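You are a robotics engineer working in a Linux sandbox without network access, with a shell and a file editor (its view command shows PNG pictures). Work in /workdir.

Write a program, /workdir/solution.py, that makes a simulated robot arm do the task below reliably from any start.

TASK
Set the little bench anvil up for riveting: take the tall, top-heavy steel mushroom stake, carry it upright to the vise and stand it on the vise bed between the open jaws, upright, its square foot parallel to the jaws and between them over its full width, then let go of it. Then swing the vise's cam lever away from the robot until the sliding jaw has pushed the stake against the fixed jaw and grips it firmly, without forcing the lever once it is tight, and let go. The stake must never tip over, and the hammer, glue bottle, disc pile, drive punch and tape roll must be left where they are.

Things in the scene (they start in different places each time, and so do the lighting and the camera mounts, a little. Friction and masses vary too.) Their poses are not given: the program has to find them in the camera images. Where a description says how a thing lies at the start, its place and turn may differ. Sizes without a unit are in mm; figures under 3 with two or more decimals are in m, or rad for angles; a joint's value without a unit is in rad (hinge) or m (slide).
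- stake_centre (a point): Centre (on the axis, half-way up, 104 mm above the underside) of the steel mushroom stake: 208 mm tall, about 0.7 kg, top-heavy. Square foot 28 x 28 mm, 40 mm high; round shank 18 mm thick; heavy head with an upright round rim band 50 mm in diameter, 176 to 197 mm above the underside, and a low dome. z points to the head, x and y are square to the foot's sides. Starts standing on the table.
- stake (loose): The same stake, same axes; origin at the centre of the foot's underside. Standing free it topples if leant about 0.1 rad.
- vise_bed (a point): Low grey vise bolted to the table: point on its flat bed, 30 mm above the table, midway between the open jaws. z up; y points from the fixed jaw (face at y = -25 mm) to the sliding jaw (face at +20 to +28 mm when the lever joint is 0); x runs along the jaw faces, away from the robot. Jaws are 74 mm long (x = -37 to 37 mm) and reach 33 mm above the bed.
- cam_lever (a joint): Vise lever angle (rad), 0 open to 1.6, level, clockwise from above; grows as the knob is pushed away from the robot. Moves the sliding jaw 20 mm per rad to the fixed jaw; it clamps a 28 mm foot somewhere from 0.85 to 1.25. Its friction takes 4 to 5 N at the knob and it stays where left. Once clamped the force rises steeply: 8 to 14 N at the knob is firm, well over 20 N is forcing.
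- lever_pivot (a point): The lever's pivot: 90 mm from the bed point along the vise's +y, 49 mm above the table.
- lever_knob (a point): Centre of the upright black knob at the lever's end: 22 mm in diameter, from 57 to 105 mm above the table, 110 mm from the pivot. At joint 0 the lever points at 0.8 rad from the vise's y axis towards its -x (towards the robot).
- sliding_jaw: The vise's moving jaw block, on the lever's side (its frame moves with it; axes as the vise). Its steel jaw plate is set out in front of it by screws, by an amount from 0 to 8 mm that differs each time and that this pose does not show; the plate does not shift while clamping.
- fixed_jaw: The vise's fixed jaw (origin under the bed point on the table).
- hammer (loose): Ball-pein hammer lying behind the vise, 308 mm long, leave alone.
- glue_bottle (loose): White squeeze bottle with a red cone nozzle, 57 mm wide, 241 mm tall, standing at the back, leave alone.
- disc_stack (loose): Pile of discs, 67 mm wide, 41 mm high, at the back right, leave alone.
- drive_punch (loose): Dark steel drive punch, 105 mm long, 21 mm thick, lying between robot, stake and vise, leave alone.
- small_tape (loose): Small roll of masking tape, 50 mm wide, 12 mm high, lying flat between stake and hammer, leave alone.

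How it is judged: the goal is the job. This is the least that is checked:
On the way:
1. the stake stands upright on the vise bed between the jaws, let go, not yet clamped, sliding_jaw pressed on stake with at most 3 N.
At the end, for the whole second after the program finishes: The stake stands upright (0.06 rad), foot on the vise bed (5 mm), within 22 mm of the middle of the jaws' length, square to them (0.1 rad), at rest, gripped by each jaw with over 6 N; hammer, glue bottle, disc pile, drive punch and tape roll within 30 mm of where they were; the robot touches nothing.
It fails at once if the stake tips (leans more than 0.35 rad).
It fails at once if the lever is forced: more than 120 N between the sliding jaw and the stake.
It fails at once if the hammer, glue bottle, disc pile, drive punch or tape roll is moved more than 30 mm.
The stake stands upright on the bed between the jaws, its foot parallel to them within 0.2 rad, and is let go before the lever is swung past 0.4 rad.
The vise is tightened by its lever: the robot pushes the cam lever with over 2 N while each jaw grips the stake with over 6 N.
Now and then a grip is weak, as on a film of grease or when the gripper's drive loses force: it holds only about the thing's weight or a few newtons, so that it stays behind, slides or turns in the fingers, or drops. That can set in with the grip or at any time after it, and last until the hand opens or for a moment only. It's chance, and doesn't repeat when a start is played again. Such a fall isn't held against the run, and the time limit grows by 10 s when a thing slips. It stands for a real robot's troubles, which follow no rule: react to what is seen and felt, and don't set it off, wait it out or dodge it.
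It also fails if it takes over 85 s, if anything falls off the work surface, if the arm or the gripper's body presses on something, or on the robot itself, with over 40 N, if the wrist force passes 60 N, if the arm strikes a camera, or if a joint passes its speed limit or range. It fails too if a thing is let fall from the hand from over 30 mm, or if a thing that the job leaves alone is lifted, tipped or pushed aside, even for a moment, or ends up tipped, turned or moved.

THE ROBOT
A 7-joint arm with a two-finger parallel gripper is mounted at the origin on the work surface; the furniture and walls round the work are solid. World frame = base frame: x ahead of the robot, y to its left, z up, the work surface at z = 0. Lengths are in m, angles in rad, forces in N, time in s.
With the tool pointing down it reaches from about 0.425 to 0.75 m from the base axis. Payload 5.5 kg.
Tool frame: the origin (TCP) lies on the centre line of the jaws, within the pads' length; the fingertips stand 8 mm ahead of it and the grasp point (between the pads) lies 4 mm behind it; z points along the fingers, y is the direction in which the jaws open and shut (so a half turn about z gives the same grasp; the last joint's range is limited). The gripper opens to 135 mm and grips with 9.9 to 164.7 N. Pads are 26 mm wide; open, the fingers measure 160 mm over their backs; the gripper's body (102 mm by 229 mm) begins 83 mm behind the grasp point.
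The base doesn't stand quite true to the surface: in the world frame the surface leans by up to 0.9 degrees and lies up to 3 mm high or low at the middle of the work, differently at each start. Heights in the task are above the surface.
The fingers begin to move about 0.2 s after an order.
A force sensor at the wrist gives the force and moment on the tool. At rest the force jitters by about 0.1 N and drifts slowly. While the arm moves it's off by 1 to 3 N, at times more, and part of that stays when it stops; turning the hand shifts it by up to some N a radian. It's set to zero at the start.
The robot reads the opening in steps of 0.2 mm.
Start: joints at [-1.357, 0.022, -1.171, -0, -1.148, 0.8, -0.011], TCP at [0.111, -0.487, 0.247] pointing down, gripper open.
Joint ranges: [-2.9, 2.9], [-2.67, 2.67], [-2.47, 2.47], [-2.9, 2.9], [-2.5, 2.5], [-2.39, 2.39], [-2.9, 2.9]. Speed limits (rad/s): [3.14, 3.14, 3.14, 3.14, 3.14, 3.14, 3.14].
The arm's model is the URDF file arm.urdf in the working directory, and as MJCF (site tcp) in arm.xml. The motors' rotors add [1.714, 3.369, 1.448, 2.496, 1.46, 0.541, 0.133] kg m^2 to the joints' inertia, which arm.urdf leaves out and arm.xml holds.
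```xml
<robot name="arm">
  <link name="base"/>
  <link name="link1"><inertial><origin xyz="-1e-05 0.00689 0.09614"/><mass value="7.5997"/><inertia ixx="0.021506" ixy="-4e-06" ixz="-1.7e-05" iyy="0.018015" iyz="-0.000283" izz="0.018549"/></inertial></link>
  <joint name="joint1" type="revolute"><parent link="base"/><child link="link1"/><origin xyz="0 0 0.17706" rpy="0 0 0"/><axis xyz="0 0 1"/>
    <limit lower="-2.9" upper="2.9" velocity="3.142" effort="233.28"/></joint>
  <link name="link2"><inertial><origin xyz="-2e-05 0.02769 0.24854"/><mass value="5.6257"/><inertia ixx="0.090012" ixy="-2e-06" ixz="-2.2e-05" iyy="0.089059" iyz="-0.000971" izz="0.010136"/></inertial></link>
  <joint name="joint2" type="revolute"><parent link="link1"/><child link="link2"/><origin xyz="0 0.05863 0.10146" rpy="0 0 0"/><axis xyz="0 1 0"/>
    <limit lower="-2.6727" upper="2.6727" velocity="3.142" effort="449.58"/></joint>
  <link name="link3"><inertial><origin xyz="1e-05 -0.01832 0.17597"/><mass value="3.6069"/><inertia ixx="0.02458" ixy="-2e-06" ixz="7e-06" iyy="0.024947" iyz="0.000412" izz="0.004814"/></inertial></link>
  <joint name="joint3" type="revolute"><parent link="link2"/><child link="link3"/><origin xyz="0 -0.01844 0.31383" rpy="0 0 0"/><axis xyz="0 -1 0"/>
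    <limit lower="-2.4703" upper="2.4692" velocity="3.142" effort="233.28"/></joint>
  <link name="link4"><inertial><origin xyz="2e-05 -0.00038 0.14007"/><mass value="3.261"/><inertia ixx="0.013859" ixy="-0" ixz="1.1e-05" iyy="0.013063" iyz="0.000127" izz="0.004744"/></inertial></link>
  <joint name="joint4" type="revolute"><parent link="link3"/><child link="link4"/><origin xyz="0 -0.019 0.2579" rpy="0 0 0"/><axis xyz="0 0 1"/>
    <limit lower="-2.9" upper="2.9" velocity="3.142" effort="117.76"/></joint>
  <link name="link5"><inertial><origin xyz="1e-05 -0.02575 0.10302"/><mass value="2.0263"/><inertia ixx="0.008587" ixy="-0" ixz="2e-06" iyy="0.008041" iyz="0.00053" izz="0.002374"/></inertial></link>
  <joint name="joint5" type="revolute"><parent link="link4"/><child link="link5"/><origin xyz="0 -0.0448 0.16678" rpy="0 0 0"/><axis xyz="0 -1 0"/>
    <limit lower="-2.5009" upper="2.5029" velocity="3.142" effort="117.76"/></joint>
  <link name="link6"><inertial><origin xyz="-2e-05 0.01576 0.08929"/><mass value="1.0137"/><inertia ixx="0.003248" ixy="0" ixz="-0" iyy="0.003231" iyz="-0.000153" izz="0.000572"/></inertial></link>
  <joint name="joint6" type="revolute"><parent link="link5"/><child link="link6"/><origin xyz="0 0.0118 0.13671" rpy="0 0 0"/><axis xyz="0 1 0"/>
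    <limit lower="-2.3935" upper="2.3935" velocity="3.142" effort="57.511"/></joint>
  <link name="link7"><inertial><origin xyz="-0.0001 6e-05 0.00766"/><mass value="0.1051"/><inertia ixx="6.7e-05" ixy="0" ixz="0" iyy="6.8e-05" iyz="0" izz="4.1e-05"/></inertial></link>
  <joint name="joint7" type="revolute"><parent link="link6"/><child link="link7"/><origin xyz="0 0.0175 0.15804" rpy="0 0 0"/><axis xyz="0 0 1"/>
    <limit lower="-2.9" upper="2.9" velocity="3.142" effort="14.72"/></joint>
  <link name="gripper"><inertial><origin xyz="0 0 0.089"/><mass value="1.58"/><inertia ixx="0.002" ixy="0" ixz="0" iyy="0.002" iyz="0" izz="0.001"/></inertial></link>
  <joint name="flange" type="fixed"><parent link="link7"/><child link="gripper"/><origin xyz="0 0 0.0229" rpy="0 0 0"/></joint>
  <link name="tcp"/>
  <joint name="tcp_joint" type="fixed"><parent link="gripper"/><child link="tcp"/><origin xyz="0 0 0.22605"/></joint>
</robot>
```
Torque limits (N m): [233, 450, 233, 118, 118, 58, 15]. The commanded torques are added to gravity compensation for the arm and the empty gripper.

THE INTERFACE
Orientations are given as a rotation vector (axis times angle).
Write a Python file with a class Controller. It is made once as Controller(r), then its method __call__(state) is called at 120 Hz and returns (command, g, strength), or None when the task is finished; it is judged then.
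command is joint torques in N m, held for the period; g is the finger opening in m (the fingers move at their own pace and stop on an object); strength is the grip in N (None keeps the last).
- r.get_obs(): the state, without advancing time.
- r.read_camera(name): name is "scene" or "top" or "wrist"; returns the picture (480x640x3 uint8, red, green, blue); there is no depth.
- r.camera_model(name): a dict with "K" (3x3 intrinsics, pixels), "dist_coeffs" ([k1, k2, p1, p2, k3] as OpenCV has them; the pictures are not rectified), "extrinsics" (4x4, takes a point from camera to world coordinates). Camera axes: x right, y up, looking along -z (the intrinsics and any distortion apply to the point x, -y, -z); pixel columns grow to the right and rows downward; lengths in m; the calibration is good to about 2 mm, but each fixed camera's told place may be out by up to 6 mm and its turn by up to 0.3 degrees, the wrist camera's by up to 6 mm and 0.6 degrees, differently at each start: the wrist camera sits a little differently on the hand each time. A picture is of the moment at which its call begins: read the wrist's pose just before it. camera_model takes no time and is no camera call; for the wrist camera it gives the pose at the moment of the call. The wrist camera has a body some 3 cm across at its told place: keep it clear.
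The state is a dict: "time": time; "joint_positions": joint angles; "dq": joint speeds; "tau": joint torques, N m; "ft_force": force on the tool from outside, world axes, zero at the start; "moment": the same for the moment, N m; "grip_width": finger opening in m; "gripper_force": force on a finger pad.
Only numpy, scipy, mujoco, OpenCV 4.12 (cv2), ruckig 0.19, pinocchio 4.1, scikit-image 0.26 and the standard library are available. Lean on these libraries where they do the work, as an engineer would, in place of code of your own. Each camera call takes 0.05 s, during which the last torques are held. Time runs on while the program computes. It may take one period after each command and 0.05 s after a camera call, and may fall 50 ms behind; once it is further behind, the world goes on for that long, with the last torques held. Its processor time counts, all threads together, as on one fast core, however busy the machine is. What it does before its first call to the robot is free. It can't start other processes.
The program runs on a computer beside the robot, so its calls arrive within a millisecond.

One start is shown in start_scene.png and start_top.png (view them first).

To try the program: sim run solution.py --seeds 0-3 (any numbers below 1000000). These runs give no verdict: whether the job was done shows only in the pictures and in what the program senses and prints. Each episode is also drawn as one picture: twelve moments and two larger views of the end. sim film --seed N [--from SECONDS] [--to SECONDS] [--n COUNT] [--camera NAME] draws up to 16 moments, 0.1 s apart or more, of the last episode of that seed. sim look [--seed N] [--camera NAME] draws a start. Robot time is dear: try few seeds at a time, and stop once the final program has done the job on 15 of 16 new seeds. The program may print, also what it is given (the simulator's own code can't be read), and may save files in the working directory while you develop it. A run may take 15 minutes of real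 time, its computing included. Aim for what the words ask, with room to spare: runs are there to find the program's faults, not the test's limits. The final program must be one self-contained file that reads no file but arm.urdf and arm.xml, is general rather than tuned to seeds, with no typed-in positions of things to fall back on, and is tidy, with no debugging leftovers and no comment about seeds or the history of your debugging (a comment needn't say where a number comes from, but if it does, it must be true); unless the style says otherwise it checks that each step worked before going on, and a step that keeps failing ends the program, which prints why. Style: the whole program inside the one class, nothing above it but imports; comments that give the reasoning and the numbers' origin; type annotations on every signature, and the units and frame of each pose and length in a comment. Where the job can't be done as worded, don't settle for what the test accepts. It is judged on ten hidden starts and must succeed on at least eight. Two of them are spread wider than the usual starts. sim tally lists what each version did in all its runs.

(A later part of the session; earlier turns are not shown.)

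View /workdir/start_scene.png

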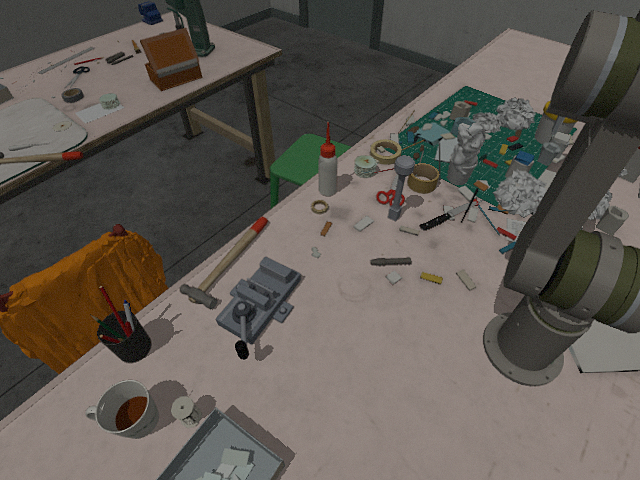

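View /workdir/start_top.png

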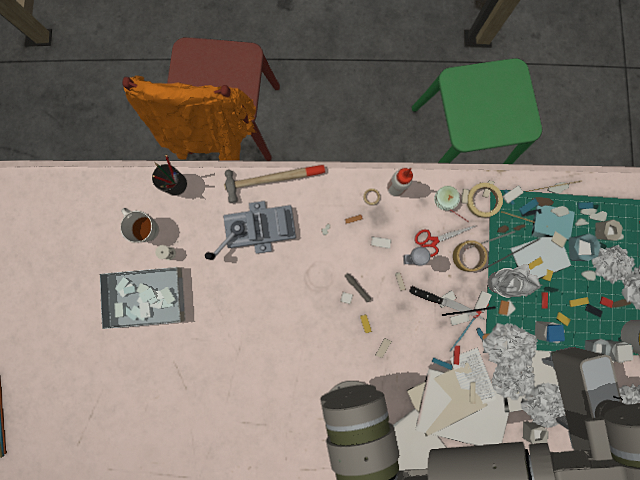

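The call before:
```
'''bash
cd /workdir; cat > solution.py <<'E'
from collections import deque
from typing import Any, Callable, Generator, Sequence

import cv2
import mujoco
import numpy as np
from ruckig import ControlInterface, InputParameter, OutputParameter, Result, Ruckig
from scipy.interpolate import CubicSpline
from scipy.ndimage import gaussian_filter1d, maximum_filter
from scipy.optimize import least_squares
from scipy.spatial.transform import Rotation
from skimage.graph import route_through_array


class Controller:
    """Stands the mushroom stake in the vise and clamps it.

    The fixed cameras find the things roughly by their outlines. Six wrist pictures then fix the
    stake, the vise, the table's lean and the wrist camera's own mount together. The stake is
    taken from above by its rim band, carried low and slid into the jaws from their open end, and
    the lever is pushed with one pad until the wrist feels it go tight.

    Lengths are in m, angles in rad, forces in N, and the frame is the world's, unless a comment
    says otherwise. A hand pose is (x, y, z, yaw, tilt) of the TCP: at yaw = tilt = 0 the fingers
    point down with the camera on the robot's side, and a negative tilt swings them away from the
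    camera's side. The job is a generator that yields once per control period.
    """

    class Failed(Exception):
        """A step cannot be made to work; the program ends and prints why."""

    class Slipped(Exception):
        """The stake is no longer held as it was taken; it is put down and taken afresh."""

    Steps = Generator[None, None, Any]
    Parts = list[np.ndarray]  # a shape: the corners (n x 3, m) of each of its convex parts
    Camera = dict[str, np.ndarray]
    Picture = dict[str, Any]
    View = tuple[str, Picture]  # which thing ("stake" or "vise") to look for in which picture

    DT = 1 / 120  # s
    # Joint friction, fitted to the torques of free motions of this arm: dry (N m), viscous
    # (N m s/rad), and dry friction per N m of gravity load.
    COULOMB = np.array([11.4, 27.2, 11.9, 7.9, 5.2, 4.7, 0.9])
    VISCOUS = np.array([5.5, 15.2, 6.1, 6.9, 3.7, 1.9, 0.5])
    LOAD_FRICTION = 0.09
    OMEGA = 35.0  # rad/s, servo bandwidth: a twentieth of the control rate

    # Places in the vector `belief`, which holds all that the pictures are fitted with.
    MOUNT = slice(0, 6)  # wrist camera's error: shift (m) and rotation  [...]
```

View /workdir/a.png

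```text
0 3.28 0.03 0.35069861633305005
1 3.33 0.03 0.3633542667822158
2 2.86 0.03 0.21459842889593653
3 2.7 0.02 0.29690861179615463
4 2.53 0.02 0.33180648166846344
5 2.6 0.03 0.3720835286846162
6 3.5 0.02 0.366573097337517
7 2.9 0.02 0.6168846077588954
8 2.31 0.02 0.48432772921667866
9 2.04 0.02 0.4168878371897162
10 2.46 0.02 0.2234710089285423
11 2.23 0.02 0.743155994339531
12 2.24 0.02 0.5149485237137051
13 2.38 0.02 0.46408853575745057
```

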